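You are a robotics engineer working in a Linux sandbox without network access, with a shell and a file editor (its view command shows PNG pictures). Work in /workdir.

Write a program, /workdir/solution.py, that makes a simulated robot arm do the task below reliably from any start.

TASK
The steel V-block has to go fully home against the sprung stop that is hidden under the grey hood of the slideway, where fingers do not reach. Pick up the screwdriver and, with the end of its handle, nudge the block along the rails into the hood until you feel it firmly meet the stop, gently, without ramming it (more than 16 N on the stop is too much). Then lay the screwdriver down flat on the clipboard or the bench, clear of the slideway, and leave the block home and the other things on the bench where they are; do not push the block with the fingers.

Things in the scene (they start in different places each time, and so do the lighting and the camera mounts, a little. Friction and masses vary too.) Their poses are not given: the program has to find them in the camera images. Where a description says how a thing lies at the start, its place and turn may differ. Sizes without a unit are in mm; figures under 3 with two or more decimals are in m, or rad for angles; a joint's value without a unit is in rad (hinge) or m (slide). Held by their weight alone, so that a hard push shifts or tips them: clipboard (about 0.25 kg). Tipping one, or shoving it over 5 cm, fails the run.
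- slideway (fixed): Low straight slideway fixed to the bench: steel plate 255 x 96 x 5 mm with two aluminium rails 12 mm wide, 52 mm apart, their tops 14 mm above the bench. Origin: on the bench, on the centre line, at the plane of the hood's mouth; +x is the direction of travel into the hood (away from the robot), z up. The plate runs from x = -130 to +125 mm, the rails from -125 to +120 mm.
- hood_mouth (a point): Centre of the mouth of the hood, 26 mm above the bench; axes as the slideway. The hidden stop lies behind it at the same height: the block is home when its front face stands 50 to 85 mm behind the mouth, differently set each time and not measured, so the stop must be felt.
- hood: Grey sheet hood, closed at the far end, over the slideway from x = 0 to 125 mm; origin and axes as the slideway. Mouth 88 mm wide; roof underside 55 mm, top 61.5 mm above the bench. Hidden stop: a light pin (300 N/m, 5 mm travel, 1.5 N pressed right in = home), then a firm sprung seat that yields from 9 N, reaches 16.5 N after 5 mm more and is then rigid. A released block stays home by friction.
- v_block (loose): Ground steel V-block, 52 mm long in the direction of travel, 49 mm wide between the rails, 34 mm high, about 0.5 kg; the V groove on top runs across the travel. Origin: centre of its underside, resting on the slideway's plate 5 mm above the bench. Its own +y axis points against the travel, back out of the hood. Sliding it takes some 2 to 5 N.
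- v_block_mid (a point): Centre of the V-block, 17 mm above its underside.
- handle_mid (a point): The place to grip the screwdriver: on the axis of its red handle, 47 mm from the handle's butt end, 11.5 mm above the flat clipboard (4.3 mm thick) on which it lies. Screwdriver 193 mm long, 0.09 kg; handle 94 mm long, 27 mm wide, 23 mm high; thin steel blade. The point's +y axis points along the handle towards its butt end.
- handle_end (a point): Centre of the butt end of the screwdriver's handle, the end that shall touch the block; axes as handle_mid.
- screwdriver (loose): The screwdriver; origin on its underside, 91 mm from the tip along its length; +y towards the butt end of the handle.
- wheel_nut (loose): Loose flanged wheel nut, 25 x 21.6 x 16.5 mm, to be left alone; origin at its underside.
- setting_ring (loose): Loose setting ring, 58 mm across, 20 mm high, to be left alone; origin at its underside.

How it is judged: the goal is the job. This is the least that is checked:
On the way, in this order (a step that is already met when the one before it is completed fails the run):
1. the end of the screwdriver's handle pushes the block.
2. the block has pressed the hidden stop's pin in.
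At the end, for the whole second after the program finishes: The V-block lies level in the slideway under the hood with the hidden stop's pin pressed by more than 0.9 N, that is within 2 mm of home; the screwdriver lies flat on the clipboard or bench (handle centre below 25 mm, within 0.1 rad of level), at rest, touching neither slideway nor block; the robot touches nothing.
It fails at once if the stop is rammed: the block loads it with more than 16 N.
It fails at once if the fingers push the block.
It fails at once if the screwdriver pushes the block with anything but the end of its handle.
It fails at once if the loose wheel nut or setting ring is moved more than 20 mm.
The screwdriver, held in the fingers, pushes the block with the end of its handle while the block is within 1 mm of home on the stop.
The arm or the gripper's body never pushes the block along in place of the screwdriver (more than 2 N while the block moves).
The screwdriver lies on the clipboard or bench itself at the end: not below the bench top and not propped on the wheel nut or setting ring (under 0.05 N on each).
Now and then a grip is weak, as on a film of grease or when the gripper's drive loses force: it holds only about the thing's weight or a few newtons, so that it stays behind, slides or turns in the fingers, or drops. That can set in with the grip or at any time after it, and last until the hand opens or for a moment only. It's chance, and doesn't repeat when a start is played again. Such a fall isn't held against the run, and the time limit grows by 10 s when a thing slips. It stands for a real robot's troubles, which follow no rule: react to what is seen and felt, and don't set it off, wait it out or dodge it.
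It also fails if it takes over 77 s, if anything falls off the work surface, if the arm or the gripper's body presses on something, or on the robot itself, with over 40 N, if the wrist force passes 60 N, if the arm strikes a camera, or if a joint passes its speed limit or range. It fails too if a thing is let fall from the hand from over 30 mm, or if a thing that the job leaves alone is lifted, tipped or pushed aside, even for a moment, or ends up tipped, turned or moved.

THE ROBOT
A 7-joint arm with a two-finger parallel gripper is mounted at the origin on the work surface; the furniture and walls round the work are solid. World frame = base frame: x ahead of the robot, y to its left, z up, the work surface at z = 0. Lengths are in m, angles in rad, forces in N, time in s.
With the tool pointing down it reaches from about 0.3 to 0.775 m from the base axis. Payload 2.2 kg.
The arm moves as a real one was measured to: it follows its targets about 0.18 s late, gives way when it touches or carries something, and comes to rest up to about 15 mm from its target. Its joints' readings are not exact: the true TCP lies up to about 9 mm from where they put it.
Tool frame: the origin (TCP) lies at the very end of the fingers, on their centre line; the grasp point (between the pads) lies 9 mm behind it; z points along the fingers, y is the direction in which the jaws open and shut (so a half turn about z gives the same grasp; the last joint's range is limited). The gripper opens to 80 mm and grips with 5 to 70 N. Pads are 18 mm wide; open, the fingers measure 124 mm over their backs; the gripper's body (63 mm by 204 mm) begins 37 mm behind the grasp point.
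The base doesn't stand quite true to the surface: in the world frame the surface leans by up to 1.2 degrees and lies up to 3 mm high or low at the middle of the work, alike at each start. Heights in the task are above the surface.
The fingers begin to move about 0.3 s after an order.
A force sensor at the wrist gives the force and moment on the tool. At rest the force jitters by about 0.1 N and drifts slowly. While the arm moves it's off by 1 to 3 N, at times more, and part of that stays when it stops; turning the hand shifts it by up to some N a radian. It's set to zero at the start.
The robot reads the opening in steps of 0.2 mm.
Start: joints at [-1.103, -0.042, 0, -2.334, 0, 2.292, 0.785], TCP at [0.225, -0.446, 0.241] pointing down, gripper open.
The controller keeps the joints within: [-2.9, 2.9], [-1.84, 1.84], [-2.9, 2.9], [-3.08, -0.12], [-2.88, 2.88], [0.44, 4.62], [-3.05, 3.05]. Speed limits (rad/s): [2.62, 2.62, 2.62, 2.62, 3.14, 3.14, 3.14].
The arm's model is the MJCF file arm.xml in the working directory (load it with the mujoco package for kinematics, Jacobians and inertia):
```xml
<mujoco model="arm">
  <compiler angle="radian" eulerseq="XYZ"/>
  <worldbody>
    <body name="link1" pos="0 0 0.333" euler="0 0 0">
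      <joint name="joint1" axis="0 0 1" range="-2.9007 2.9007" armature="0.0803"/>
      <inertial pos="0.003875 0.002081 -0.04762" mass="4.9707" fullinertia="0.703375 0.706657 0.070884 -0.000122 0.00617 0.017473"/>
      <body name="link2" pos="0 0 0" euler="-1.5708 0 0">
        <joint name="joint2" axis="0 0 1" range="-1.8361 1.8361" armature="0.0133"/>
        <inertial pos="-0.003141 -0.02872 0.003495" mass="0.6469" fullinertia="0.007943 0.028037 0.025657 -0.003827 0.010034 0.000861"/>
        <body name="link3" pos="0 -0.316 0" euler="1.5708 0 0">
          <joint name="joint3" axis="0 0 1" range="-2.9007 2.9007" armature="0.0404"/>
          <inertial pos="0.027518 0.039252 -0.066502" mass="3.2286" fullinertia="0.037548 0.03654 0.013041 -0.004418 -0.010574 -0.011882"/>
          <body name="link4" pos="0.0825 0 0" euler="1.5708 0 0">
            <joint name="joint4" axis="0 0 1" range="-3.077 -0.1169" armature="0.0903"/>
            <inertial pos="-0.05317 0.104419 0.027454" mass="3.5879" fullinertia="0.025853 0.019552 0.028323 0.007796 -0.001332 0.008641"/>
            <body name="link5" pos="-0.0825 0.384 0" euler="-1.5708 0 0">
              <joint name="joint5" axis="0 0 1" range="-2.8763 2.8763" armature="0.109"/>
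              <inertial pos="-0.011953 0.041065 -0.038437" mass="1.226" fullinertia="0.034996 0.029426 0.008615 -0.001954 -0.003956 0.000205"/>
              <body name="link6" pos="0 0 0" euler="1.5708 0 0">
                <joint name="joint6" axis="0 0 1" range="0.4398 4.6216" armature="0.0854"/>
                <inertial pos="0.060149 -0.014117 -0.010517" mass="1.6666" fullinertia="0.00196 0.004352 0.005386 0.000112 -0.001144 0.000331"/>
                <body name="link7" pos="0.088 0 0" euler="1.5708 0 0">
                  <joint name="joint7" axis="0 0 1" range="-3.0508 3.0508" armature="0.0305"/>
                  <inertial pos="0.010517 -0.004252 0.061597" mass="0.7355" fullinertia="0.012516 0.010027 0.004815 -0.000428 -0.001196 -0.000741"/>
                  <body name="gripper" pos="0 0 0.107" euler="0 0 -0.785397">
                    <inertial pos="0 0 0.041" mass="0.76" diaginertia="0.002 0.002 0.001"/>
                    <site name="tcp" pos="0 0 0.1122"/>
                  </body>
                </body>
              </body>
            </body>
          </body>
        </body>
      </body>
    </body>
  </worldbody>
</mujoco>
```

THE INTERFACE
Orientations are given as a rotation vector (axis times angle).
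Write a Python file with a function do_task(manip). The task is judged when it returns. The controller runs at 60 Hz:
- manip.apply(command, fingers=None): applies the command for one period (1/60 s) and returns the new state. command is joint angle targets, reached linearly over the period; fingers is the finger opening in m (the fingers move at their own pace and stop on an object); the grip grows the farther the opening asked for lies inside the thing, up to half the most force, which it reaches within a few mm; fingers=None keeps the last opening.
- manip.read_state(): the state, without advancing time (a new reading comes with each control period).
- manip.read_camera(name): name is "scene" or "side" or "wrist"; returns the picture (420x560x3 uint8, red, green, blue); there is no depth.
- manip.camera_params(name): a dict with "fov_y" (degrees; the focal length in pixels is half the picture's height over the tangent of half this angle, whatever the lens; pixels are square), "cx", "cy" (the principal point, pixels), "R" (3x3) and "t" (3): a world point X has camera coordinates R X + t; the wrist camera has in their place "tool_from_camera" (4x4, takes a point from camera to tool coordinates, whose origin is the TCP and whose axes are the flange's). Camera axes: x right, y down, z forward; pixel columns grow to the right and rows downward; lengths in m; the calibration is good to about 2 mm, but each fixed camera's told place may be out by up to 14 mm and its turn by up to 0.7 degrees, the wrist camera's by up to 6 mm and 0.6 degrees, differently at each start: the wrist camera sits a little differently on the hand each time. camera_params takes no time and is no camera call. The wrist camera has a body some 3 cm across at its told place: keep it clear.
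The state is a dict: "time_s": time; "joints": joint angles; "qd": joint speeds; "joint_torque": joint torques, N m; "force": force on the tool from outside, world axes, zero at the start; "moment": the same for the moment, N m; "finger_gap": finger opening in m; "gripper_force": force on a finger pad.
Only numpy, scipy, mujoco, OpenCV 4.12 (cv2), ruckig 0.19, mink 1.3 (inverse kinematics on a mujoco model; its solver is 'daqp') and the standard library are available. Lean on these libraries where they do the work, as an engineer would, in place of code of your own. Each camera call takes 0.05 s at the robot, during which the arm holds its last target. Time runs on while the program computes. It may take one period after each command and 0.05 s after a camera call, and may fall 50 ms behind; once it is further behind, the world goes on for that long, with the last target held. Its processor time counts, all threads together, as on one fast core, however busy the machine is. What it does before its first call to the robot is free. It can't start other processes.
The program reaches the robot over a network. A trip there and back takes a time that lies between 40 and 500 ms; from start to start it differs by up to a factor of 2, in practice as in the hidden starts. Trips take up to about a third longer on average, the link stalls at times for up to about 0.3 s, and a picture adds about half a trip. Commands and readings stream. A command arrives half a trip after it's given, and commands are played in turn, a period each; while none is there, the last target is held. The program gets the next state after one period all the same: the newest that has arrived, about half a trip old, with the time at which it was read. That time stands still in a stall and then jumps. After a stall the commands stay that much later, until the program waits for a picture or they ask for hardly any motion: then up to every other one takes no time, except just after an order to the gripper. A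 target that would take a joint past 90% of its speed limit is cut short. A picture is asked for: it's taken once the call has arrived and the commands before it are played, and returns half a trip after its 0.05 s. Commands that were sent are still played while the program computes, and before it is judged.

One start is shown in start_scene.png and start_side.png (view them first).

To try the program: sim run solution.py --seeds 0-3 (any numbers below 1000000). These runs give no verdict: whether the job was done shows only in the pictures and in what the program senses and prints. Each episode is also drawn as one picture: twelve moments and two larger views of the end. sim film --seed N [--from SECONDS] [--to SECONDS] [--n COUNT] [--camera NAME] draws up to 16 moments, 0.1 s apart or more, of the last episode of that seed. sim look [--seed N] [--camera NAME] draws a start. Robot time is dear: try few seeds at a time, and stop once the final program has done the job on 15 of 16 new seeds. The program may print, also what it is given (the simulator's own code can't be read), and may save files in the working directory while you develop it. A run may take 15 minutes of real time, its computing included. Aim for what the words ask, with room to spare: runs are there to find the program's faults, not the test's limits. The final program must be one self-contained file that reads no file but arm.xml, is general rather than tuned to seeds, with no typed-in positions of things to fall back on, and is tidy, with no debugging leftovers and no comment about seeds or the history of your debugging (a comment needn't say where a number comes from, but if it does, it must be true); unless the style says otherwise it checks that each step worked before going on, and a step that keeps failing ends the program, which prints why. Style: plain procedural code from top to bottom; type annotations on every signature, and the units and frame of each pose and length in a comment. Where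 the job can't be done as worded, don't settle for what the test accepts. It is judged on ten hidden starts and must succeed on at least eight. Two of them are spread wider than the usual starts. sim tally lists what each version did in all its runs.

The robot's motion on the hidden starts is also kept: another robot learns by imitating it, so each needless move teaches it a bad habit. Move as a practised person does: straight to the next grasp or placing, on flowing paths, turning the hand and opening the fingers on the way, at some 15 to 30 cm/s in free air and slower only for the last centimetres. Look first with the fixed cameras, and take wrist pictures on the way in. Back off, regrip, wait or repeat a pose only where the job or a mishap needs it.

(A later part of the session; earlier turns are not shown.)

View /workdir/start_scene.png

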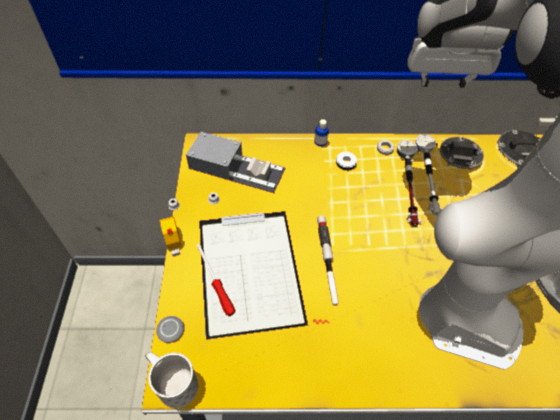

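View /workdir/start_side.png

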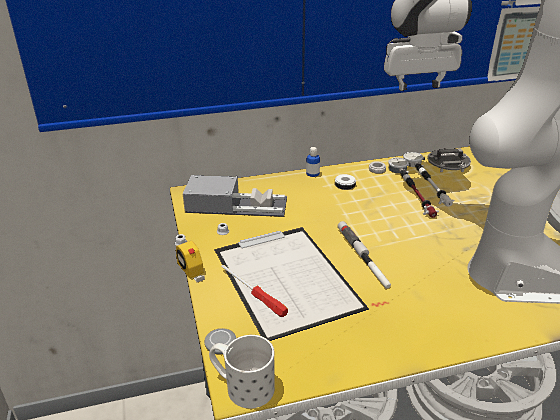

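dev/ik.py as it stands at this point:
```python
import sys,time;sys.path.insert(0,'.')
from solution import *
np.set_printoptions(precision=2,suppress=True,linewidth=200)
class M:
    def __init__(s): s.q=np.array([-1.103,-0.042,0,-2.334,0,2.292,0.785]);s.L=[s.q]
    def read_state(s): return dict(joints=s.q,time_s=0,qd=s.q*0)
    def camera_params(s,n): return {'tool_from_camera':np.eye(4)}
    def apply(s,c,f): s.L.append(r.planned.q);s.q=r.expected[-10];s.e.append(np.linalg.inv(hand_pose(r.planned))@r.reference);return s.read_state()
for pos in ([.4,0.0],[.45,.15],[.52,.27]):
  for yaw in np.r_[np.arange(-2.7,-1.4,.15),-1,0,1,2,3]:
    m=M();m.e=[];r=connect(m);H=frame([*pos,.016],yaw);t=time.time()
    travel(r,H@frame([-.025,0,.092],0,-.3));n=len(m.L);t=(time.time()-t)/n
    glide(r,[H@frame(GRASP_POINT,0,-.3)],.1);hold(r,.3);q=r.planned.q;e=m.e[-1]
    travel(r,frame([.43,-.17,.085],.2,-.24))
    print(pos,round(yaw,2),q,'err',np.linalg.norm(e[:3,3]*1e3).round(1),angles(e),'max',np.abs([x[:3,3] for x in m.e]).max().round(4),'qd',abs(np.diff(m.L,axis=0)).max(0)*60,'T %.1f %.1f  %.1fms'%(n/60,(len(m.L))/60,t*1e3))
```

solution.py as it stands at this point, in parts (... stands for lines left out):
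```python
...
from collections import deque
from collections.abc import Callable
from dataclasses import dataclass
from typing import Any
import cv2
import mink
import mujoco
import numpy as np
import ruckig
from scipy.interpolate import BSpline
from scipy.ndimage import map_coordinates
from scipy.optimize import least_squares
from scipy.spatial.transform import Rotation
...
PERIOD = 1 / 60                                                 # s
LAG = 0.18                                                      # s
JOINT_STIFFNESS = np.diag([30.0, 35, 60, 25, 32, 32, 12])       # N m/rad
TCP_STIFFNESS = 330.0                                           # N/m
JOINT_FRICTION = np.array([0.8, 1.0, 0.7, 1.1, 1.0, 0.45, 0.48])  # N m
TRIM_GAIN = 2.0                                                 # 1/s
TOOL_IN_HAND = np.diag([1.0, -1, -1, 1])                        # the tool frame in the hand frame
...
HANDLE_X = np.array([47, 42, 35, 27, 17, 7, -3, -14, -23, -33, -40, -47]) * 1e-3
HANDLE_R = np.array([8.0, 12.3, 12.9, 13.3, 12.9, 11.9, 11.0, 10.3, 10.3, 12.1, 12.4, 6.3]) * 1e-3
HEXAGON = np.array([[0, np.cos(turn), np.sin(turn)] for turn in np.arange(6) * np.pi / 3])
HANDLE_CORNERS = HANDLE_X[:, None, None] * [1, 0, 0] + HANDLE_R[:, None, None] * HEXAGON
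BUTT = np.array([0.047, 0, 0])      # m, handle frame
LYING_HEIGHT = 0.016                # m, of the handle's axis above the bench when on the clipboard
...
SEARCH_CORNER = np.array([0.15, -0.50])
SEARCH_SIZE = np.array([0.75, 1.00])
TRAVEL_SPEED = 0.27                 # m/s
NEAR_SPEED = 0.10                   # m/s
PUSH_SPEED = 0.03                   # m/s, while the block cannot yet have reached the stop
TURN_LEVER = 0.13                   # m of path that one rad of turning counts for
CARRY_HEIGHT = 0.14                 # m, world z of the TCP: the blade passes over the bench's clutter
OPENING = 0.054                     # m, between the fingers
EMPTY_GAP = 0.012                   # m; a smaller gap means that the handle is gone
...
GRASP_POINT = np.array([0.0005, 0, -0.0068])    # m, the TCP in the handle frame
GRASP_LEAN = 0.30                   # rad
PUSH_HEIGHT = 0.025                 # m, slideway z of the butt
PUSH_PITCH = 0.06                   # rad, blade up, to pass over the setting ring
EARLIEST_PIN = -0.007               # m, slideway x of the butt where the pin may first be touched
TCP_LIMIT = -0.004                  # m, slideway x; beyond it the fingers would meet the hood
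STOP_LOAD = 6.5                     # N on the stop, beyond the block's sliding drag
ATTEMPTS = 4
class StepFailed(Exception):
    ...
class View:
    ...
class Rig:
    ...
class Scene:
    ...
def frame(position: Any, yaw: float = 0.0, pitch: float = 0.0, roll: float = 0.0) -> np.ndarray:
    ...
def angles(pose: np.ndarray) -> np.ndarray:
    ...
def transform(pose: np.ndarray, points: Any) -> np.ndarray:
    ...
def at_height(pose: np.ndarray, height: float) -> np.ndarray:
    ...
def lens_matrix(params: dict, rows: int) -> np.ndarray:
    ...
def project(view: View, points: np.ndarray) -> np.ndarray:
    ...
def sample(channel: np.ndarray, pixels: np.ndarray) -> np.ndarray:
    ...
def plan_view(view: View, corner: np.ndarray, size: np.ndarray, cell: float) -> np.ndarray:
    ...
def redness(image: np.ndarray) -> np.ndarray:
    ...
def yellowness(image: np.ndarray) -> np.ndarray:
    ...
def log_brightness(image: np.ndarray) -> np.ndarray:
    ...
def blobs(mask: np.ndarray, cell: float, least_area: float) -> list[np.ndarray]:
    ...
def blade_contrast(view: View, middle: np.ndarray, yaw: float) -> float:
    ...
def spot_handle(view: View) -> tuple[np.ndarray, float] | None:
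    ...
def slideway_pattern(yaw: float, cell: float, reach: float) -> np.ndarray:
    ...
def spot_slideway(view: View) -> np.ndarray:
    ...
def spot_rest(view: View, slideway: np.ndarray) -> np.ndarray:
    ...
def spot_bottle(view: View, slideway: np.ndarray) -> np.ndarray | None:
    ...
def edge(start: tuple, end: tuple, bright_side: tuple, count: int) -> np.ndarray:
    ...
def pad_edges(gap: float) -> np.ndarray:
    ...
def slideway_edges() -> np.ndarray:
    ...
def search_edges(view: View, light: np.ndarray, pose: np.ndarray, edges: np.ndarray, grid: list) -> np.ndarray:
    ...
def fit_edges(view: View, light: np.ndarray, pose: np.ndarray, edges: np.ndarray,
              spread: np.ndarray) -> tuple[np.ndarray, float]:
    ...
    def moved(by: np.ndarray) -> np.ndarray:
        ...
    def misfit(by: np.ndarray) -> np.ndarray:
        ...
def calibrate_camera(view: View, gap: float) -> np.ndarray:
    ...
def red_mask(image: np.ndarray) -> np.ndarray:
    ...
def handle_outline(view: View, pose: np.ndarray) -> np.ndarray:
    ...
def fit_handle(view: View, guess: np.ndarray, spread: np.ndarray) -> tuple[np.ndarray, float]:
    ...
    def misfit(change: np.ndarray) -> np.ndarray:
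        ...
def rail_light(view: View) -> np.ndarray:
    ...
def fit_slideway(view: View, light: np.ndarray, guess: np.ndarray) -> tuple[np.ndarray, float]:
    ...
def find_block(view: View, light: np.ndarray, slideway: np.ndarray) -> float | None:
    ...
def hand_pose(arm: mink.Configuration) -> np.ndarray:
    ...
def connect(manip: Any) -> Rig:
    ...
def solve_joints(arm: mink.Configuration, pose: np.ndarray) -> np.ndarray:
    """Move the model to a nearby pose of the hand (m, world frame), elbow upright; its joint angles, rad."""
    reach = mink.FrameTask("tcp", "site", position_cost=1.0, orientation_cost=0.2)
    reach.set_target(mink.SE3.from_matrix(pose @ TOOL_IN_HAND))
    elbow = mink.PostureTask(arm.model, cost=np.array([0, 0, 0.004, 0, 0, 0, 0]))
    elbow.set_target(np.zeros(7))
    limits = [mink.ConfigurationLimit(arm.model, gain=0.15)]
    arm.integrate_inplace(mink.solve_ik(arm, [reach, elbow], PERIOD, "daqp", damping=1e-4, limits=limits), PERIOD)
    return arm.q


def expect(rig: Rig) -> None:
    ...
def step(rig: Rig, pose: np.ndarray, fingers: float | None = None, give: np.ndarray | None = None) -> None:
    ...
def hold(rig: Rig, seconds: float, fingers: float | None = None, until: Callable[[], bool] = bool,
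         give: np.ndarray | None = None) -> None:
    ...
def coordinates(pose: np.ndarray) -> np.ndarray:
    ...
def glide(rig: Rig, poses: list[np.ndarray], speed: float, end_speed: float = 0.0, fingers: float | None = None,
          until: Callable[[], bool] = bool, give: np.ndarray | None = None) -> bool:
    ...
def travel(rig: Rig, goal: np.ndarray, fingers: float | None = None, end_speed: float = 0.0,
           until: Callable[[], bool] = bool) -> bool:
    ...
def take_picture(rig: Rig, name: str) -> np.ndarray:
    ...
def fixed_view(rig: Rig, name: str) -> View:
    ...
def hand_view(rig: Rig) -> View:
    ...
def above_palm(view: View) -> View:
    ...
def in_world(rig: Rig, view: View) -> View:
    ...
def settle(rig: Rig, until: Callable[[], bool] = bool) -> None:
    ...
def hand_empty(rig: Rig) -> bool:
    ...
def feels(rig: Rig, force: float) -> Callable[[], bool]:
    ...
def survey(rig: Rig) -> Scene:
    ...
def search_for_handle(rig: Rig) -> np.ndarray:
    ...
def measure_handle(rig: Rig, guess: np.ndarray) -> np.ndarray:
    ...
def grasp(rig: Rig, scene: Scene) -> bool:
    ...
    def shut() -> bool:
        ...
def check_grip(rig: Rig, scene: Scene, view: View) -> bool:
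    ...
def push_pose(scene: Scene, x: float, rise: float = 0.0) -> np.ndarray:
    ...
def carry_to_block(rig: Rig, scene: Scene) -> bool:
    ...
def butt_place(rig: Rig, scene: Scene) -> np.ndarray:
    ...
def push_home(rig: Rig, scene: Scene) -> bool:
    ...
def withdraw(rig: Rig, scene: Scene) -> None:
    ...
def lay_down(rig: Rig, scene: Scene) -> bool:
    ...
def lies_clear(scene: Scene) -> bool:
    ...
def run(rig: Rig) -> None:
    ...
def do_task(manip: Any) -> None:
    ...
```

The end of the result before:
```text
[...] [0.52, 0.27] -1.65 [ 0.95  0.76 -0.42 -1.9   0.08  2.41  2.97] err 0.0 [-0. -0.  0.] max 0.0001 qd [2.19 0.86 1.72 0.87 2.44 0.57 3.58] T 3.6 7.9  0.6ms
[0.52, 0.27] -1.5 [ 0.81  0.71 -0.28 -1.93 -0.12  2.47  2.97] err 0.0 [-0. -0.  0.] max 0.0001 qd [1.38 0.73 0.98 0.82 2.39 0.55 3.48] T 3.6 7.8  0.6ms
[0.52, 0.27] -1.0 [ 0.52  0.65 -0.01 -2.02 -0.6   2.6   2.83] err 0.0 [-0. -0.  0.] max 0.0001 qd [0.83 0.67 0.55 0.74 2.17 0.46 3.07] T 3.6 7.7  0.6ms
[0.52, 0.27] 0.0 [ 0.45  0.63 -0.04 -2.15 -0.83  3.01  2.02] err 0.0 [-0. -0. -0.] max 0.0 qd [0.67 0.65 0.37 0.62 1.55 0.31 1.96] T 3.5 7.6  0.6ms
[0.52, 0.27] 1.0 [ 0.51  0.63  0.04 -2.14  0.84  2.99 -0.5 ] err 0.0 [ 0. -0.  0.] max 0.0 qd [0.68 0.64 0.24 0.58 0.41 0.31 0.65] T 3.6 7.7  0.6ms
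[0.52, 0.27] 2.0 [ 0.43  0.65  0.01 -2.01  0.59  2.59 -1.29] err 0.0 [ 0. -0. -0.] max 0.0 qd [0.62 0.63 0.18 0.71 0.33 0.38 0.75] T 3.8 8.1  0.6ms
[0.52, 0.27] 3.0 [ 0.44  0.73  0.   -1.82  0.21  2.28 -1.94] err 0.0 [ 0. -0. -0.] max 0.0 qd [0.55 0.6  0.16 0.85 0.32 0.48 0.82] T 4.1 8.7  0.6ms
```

```bash
cd /workdir; python - <<'E'
s=open('solution.py').read()
s=s.replace('''    """Move the model to a nearby pose of the hand (m, world frame), elbow upright; its joint angles, rad."""''','''    """Move the model to a nearby pose of the hand (m, world frame); its joint angles, rad.

    The elbow swings so that the forearm hardly rolls: with the hand leaning, the wrist is nearly straight.
    """''')
s=s.replace("cost=np.array([0, 0, 0.004, 0, 0, 0, 0]))","cost=np.array([0, 0, 0.003, 0, 0.005, 0, 0]), gain=0.15)").replace("damping=1e-4","damping=1e-5")
open('solution.py','w').write(s)
E
python dev/ik.py
```

```text
[0.4, 0.0] -2.7 [ 0.23  0.4  -0.18 -2.49 -0.08  2.6  -2.67] err 0.0 [ 0. -0.  0.] max 0.0 qd [0.79 0.49 0.65 0.43 0.92 0.7  1.76] T 3.5 7.7  0.7ms
[0.4, 0.0] -2.55 [ 0.32  0.4  -0.25 -2.51 -0.1   2.63 -2.78] err 0.0 [ 0. -0.  0.] max 0.0 qd [0.77 0.49 0.64 0.42 0.91 0.71 1.77] T 3.6 7.8  0.6ms
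[0.4, 0.0] -2.4 [ 0.4   0.4  -0.32 -2.52 -0.12  2.66 -2.89] err 0.0 [ 0. -0.  0.] max 0.0 qd [0.83 0.5  0.63 0.42 0.91 0.72 1.78] T 3.7 7.9  0.7ms
[0.4, 0.0] -2.25 [-2.17 -0.56  2.38 -2.53  0.44  2.66  2.86] err 0.0 [-0.  0. -0.] max 0.0003 qd [5.67 0.77 6.49 0.62 3.54 0.85 5.11] T 2.6 6.3  0.7ms
[0.4, 0.0] -2.1 [-2.18 -0.55  2.4  -2.55  0.38  2.73  2.78] err 0.0 [-0.  0. -0.] max 0.0003 qd [6.46 0.99 7.29 0.63 3.63 0.86 5.16] T 2.6 6.3  0.7ms
[0.4, 0.0] -1.95 [-2.19 -0.53  2.41 -2.58  0.32  2.79  2.69] err 0.0 [-0.  0. -0.] max 0.0004 qd [7.66 1.37 8.45 0.64 3.73 0.87 5.22] T 2.6 6.2  0.6ms
[0.4, 0.0] -1.8 [-2.2  -0.52  2.43 -2.61  0.25  2.86  2.61] err 0.0 [-0.  0. -0.] max 0.0006 qd [9.05 2.04 9.73 0.65 3.85 0.87 5.28] T 2.6 6.2  0.6ms
[0.4, 0.0] -1.65 [-2.22 -0.51  2.44 -2.64  0.18  2.93  2.53] err 0.0 [-0.  0. -0.] max 0.0016 qd [14.31  3.73 14.81  0.66  6.29  1.47  5.34] T 2.5 6.1  0.6ms
[0.4, 0.0] -1.5 [ 0.85  0.48 -0.67 -2.67 -0.04  3.01  2.56] err 0.0 [ 0. -0.  0.] max 0.0003 qd [6.07 0.6  5.94 0.67 3.03 0.5  4.6 ] T 2.5 6.0  0.6ms
[0.4, 0.0] -1.0 [-2.33 -0.49  2.47 -2.74 -0.18  3.25  2.18] err 0.0 [-0.  0.  0.] max 0.0004 qd [3.53 0.73 3.64 0.71 4.54 0.92 5.55] T 2.5 5.8  0.6ms
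[0.4, 0.0] 0.0 [ 0.    0.44 -0.   -2.8   0.    3.55  0.79] err 0.0 [ 0.  0. -0.] max 0.0002 qd [8.07 0.98 7.51 0.68 1.14 0.93 1.78] T 2.5 5.6  0.6ms
[0.4, 0.0] 1.0 [-0.81  0.49  0.63 -2.74 -0.03  3.25 -0.44] err 0.0 [-0. -0.  0.] max 0.0004 qd [2.73 1.04 2.48 0.6  3.71 1.18 2.81] T 2.6 5.8  0.7ms
[0.4, 0.0] 2.0 [-0.64  0.43  0.52 -2.58  0.13  2.79 -1.49] err 0.0 [-0. -0. -0.] max 0.0 qd [0.88 0.75 0.96 0.51 0.99 0.54 1.52] T 2.9 6.4  0.6ms
[0.4, 0.0] 3.0 [-0.07  0.4   0.06 -2.48  0.03  2.57 -2.26] err 0.0 [-0. -0. -0.] max 0.0 qd [0.85 0.53 0.7  0.45 0.92 0.67 1.69] T 3.3 7.2  0.6ms
[0.45, 0.15] -2.7 [ 0.37  0.52 -0.04 -2.22 -0.02  2.44 -2.45] err 0.0 [ 0. -0.  0.] max 0.0 qd [0.82 0.48 0.6  0.51 0.89 0.57 1.46] T 4.0 8.3  0.7ms
[0.45, 0.15] -2.55 [ 0.44  0.52 -0.09 -2.23 -0.04  2.45 -2.56] err 0.0 [ 0. -0.  0.] max 0.0 qd [0.81 0.47 0.6  0.48 0.89 0.58 1.49] T 4.0 8.4  0.7ms
[0.45, 0.15] -2.4 [ 0.5   0.52 -0.14 -2.24 -0.06  2.47 -2.68] err 0.0 [ 0. -0.  0.] max 0.0 qd [0.8  0.46 0.59 0.46 0.89 0.59 1.51] T 4.1 8.6  0.7ms
[0.45, 0.15] -2.25 [ 0.57  0.52 -0.2  -2.25 -0.08  2.5  -2.79] err 0.0 [ 0. -0.  0.] max 0.0 qd [0.78 0.45 0.59 0.46 0.89 0.6  1.54] T 4.1 8.7  0.7ms
[0.45, 0.15] -2.1 [ 0.63  0.52 -0.25 -2.27 -0.1   2.53 -2.91] err 0.0 [ 0. -0.  0.] max 0.0 qd [0.77 0.45 0.58 0.46 0.89 0.61 1.56] T 4.2 8.8  0.6ms
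[0.45, 0.15] -1.95 [-1.89 -0.72  2.36 -2.27  0.53  2.5   2.81] err 0.0 [-0.  0. -0.] max 0.0009 qd [10.7   2.06 11.39  0.73  3.41  0.8   4.29] T 3.1 7.1  0.7ms
[0.45, 0.15] -1.8 [-1.89 -0.71  2.38 -2.3   0.49  2.56  2.7 ] err 0.0 [-0.  0. -0.] max 0.0049 qd [16.11  4.92 16.68  1.1   7.52  1.3   4.23] T 3.1 7.0  0.7ms
[0.45, 0.15] -1.65 [ 0.87  0.54 -0.44 -2.34 -0.08  2.68  2.97] err 0.0 [-0. -0.  0.] max 0.001 qd [15.93  0.86 15.27  0.64  2.9   0.53  4.19] T 3.1 7.0  0.7ms
[0.45, 0.15] -1.5 [ 0.9   0.53 -0.47 -2.37 -0.11  2.74  2.86] err 0.0 [ 0. -0.  0.] max 0.0002 qd [5.06 0.66 4.47 0.64 2.78 0.46 4.05] T 3.1 7.0  0.7ms
[0.45, 0.15] -1.0 [ 1.02  0.56 -0.57 -2.47 -0.05  2.96  2.36] err 0.0 [ 0. -0.  0.] max 0.0001 qd [3.51 0.65 3.2  0.66 2.16 0.37 3.34] T 3.1 6.8  0.7ms
[0.45, 0.15] 0.0 [ 0.62  0.51 -0.24 -2.58  0.03  3.35  1.18] err 0.0 [ 0. -0. -0.] max 0.0001 qd [2.73 0.78 2.43 0.68 3.07 0.41 2.46] T 3.0 6.7  0.6ms
[0.45, 0.15] 1.0 [-0.23  0.54  0.45 -2.56 -0.02  3.25 -0.05] err 0.0 [-0. -0.  0.] max 0.0001 qd [1.67 0.65 1.81 0.6  1.83 0.52 1.77] T 3.1 6.8  0.7ms
[0.45, 0.15] 2.0 [-0.3   0.54  0.51 -2.4   0.1   2.8  -1.15] err 0.0 [-0. -0. -0.] max 0.0 qd [0.9  0.65 0.87 0.54 0.85 0.36 1.06] T 3.4 7.3  0.6ms
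[0.45, 0.15] 3.0 [ 0.12  0.52  0.16 -2.24  0.07  2.48 -2.  ] err 0.0 [-0. -0. -0.] max 0.0 qd [0.86 0.55 0.62 0.57 0.89 0.51 1.33] T 3.7 7.9  0.7ms
[0.52, 0.27] -2.7 [ 0.47  0.75  0.01 -1.77  0.    2.22 -2.33] err 0.0 [-0. -0. -0.] max 0.0 qd [0.74 0.54 0.45 0.81 0.81 0.47 1.23] T 4.3 9.0  0.8ms
[0.52, 0.27] -2.55 [ 0.51  0.75 -0.03 -1.77 -0.01  2.22 -2.45] err 0.0 [ 0. -0.  0.] max 0.0 qd [0.74 0.52 0.45 0.78 0.81 0.48 1.26] T 4.4 9.1  0.7ms
[0.52, 0.27] -2.4 [ 0.56  0.75 -0.07 -1.78 -0.03  2.23 -2.57] err 0.0 [ 0. -0.  0.] max 0.0 qd [0.73 0.5  0.46 0.74 0.82 0.5  1.29] T 4.4 9.2  0.7ms
[0.52, 0.27] -2.25 [ 0.61  0.74 -0.11 -1.8  -0.04  2.25 -2.7 ] err 0.0 [ 0. -0.  0.] max 0.0 qd [0.73 0.48 0.46 0.69 0.82 0.51 1.32] T 4.5 9.3  0.7ms
[0.52, 0.27] -2.1 [ 0.66  0.74 -0.15 -1.81 -0.06  2.28 -2.82] err 0.0 [ 0. -0.  0.] max 0.0 qd [0.72 0.46 0.46 0.64 0.82 0.52 1.35] T 4.5 9.4  0.8ms
[0.52, 0.27] -1.95 [ 0.7   0.73 -0.19 -1.84 -0.07  2.32 -2.95] err 0.0 [ 0. -0.  0.] max 0.0 qd [0.72 0.44 0.46 0.59 0.82 0.53 1.38] T 4.6 9.5  0.8ms
[0.52, 0.27] -1.8 [ 1.08  0.83 -0.57 -1.86  0.3   2.34  2.97] err 0.0 [-0. -0.  0.] max 0.0001 qd [4.65 0.95 4.11 0.92 1.8  0.58 3.16] T 3.6 7.9  0.8ms
[0.52, 0.27] -1.65 [ 0.95  0.76 -0.42 -1.9   0.08  2.41  2.97] err 0.0 [-0. -0.  0.] max 0.0001 qd [2.6  0.74 2.24 0.87 1.73 0.57 3.05] T 3.6 7.9  0.8ms
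[0.52, 0.27] -1.5 [ 0.84  0.72 -0.31 -1.93 -0.1   2.47  2.95] err 0.0 [ 0. -0.  0.] max 0.0001 qd [2.56 0.66 2.19 0.82 1.64 0.54 2.93] T 3.6 7.8  0.8ms
[0.52, 0.27] -1.0 [ 0.95  0.7  -0.41 -2.05 -0.09  2.69  2.49] err 0.0 [ 0. -0.  0.] max 0.0001 qd [2.34 0.66 1.92 0.71 1.35 0.42 2.46] T 3.6 7.7  0.8ms
[0.52, 0.27] 0.0 [ 0.79  0.65 -0.27 -2.21 -0.01  3.1   1.39] err 0.0 [ 0. -0. -0.] max 0.0 qd [1.7  0.68 1.25 0.61 0.96 0.31 1.37] T 3.5 7.6  0.8ms
[0.52, 0.27] 1.0 [ 0.15  0.65  0.29 -2.21  0.02  3.09  0.13] err 0.0 [-0. -0.  0.] max 0.0 qd [0.88 0.64 1.01 0.58 0.66 0.31 0.77] T 3.6 7.7  0.8ms
[0.52, 0.27] 2.0 [ 0.02  0.7   0.4  -2.04  0.09  2.67 -0.96] err 0.0 [-0. -0. -0.] max 0.0 qd [0.84 0.63 0.82 0.68 0.7  0.31 0.93] T 3.8 8.1  0.8ms
[0.52, 0.27] 3.0 [ 0.28  0.74  0.17 -1.82  0.06  2.3  -1.84] err 0.0 [-0. -0. -0.] max 0.0 qd [0.74 0.6  0.53 0.85 0.79 0.49 1.07] T 4.1 8.7  0.8ms
```

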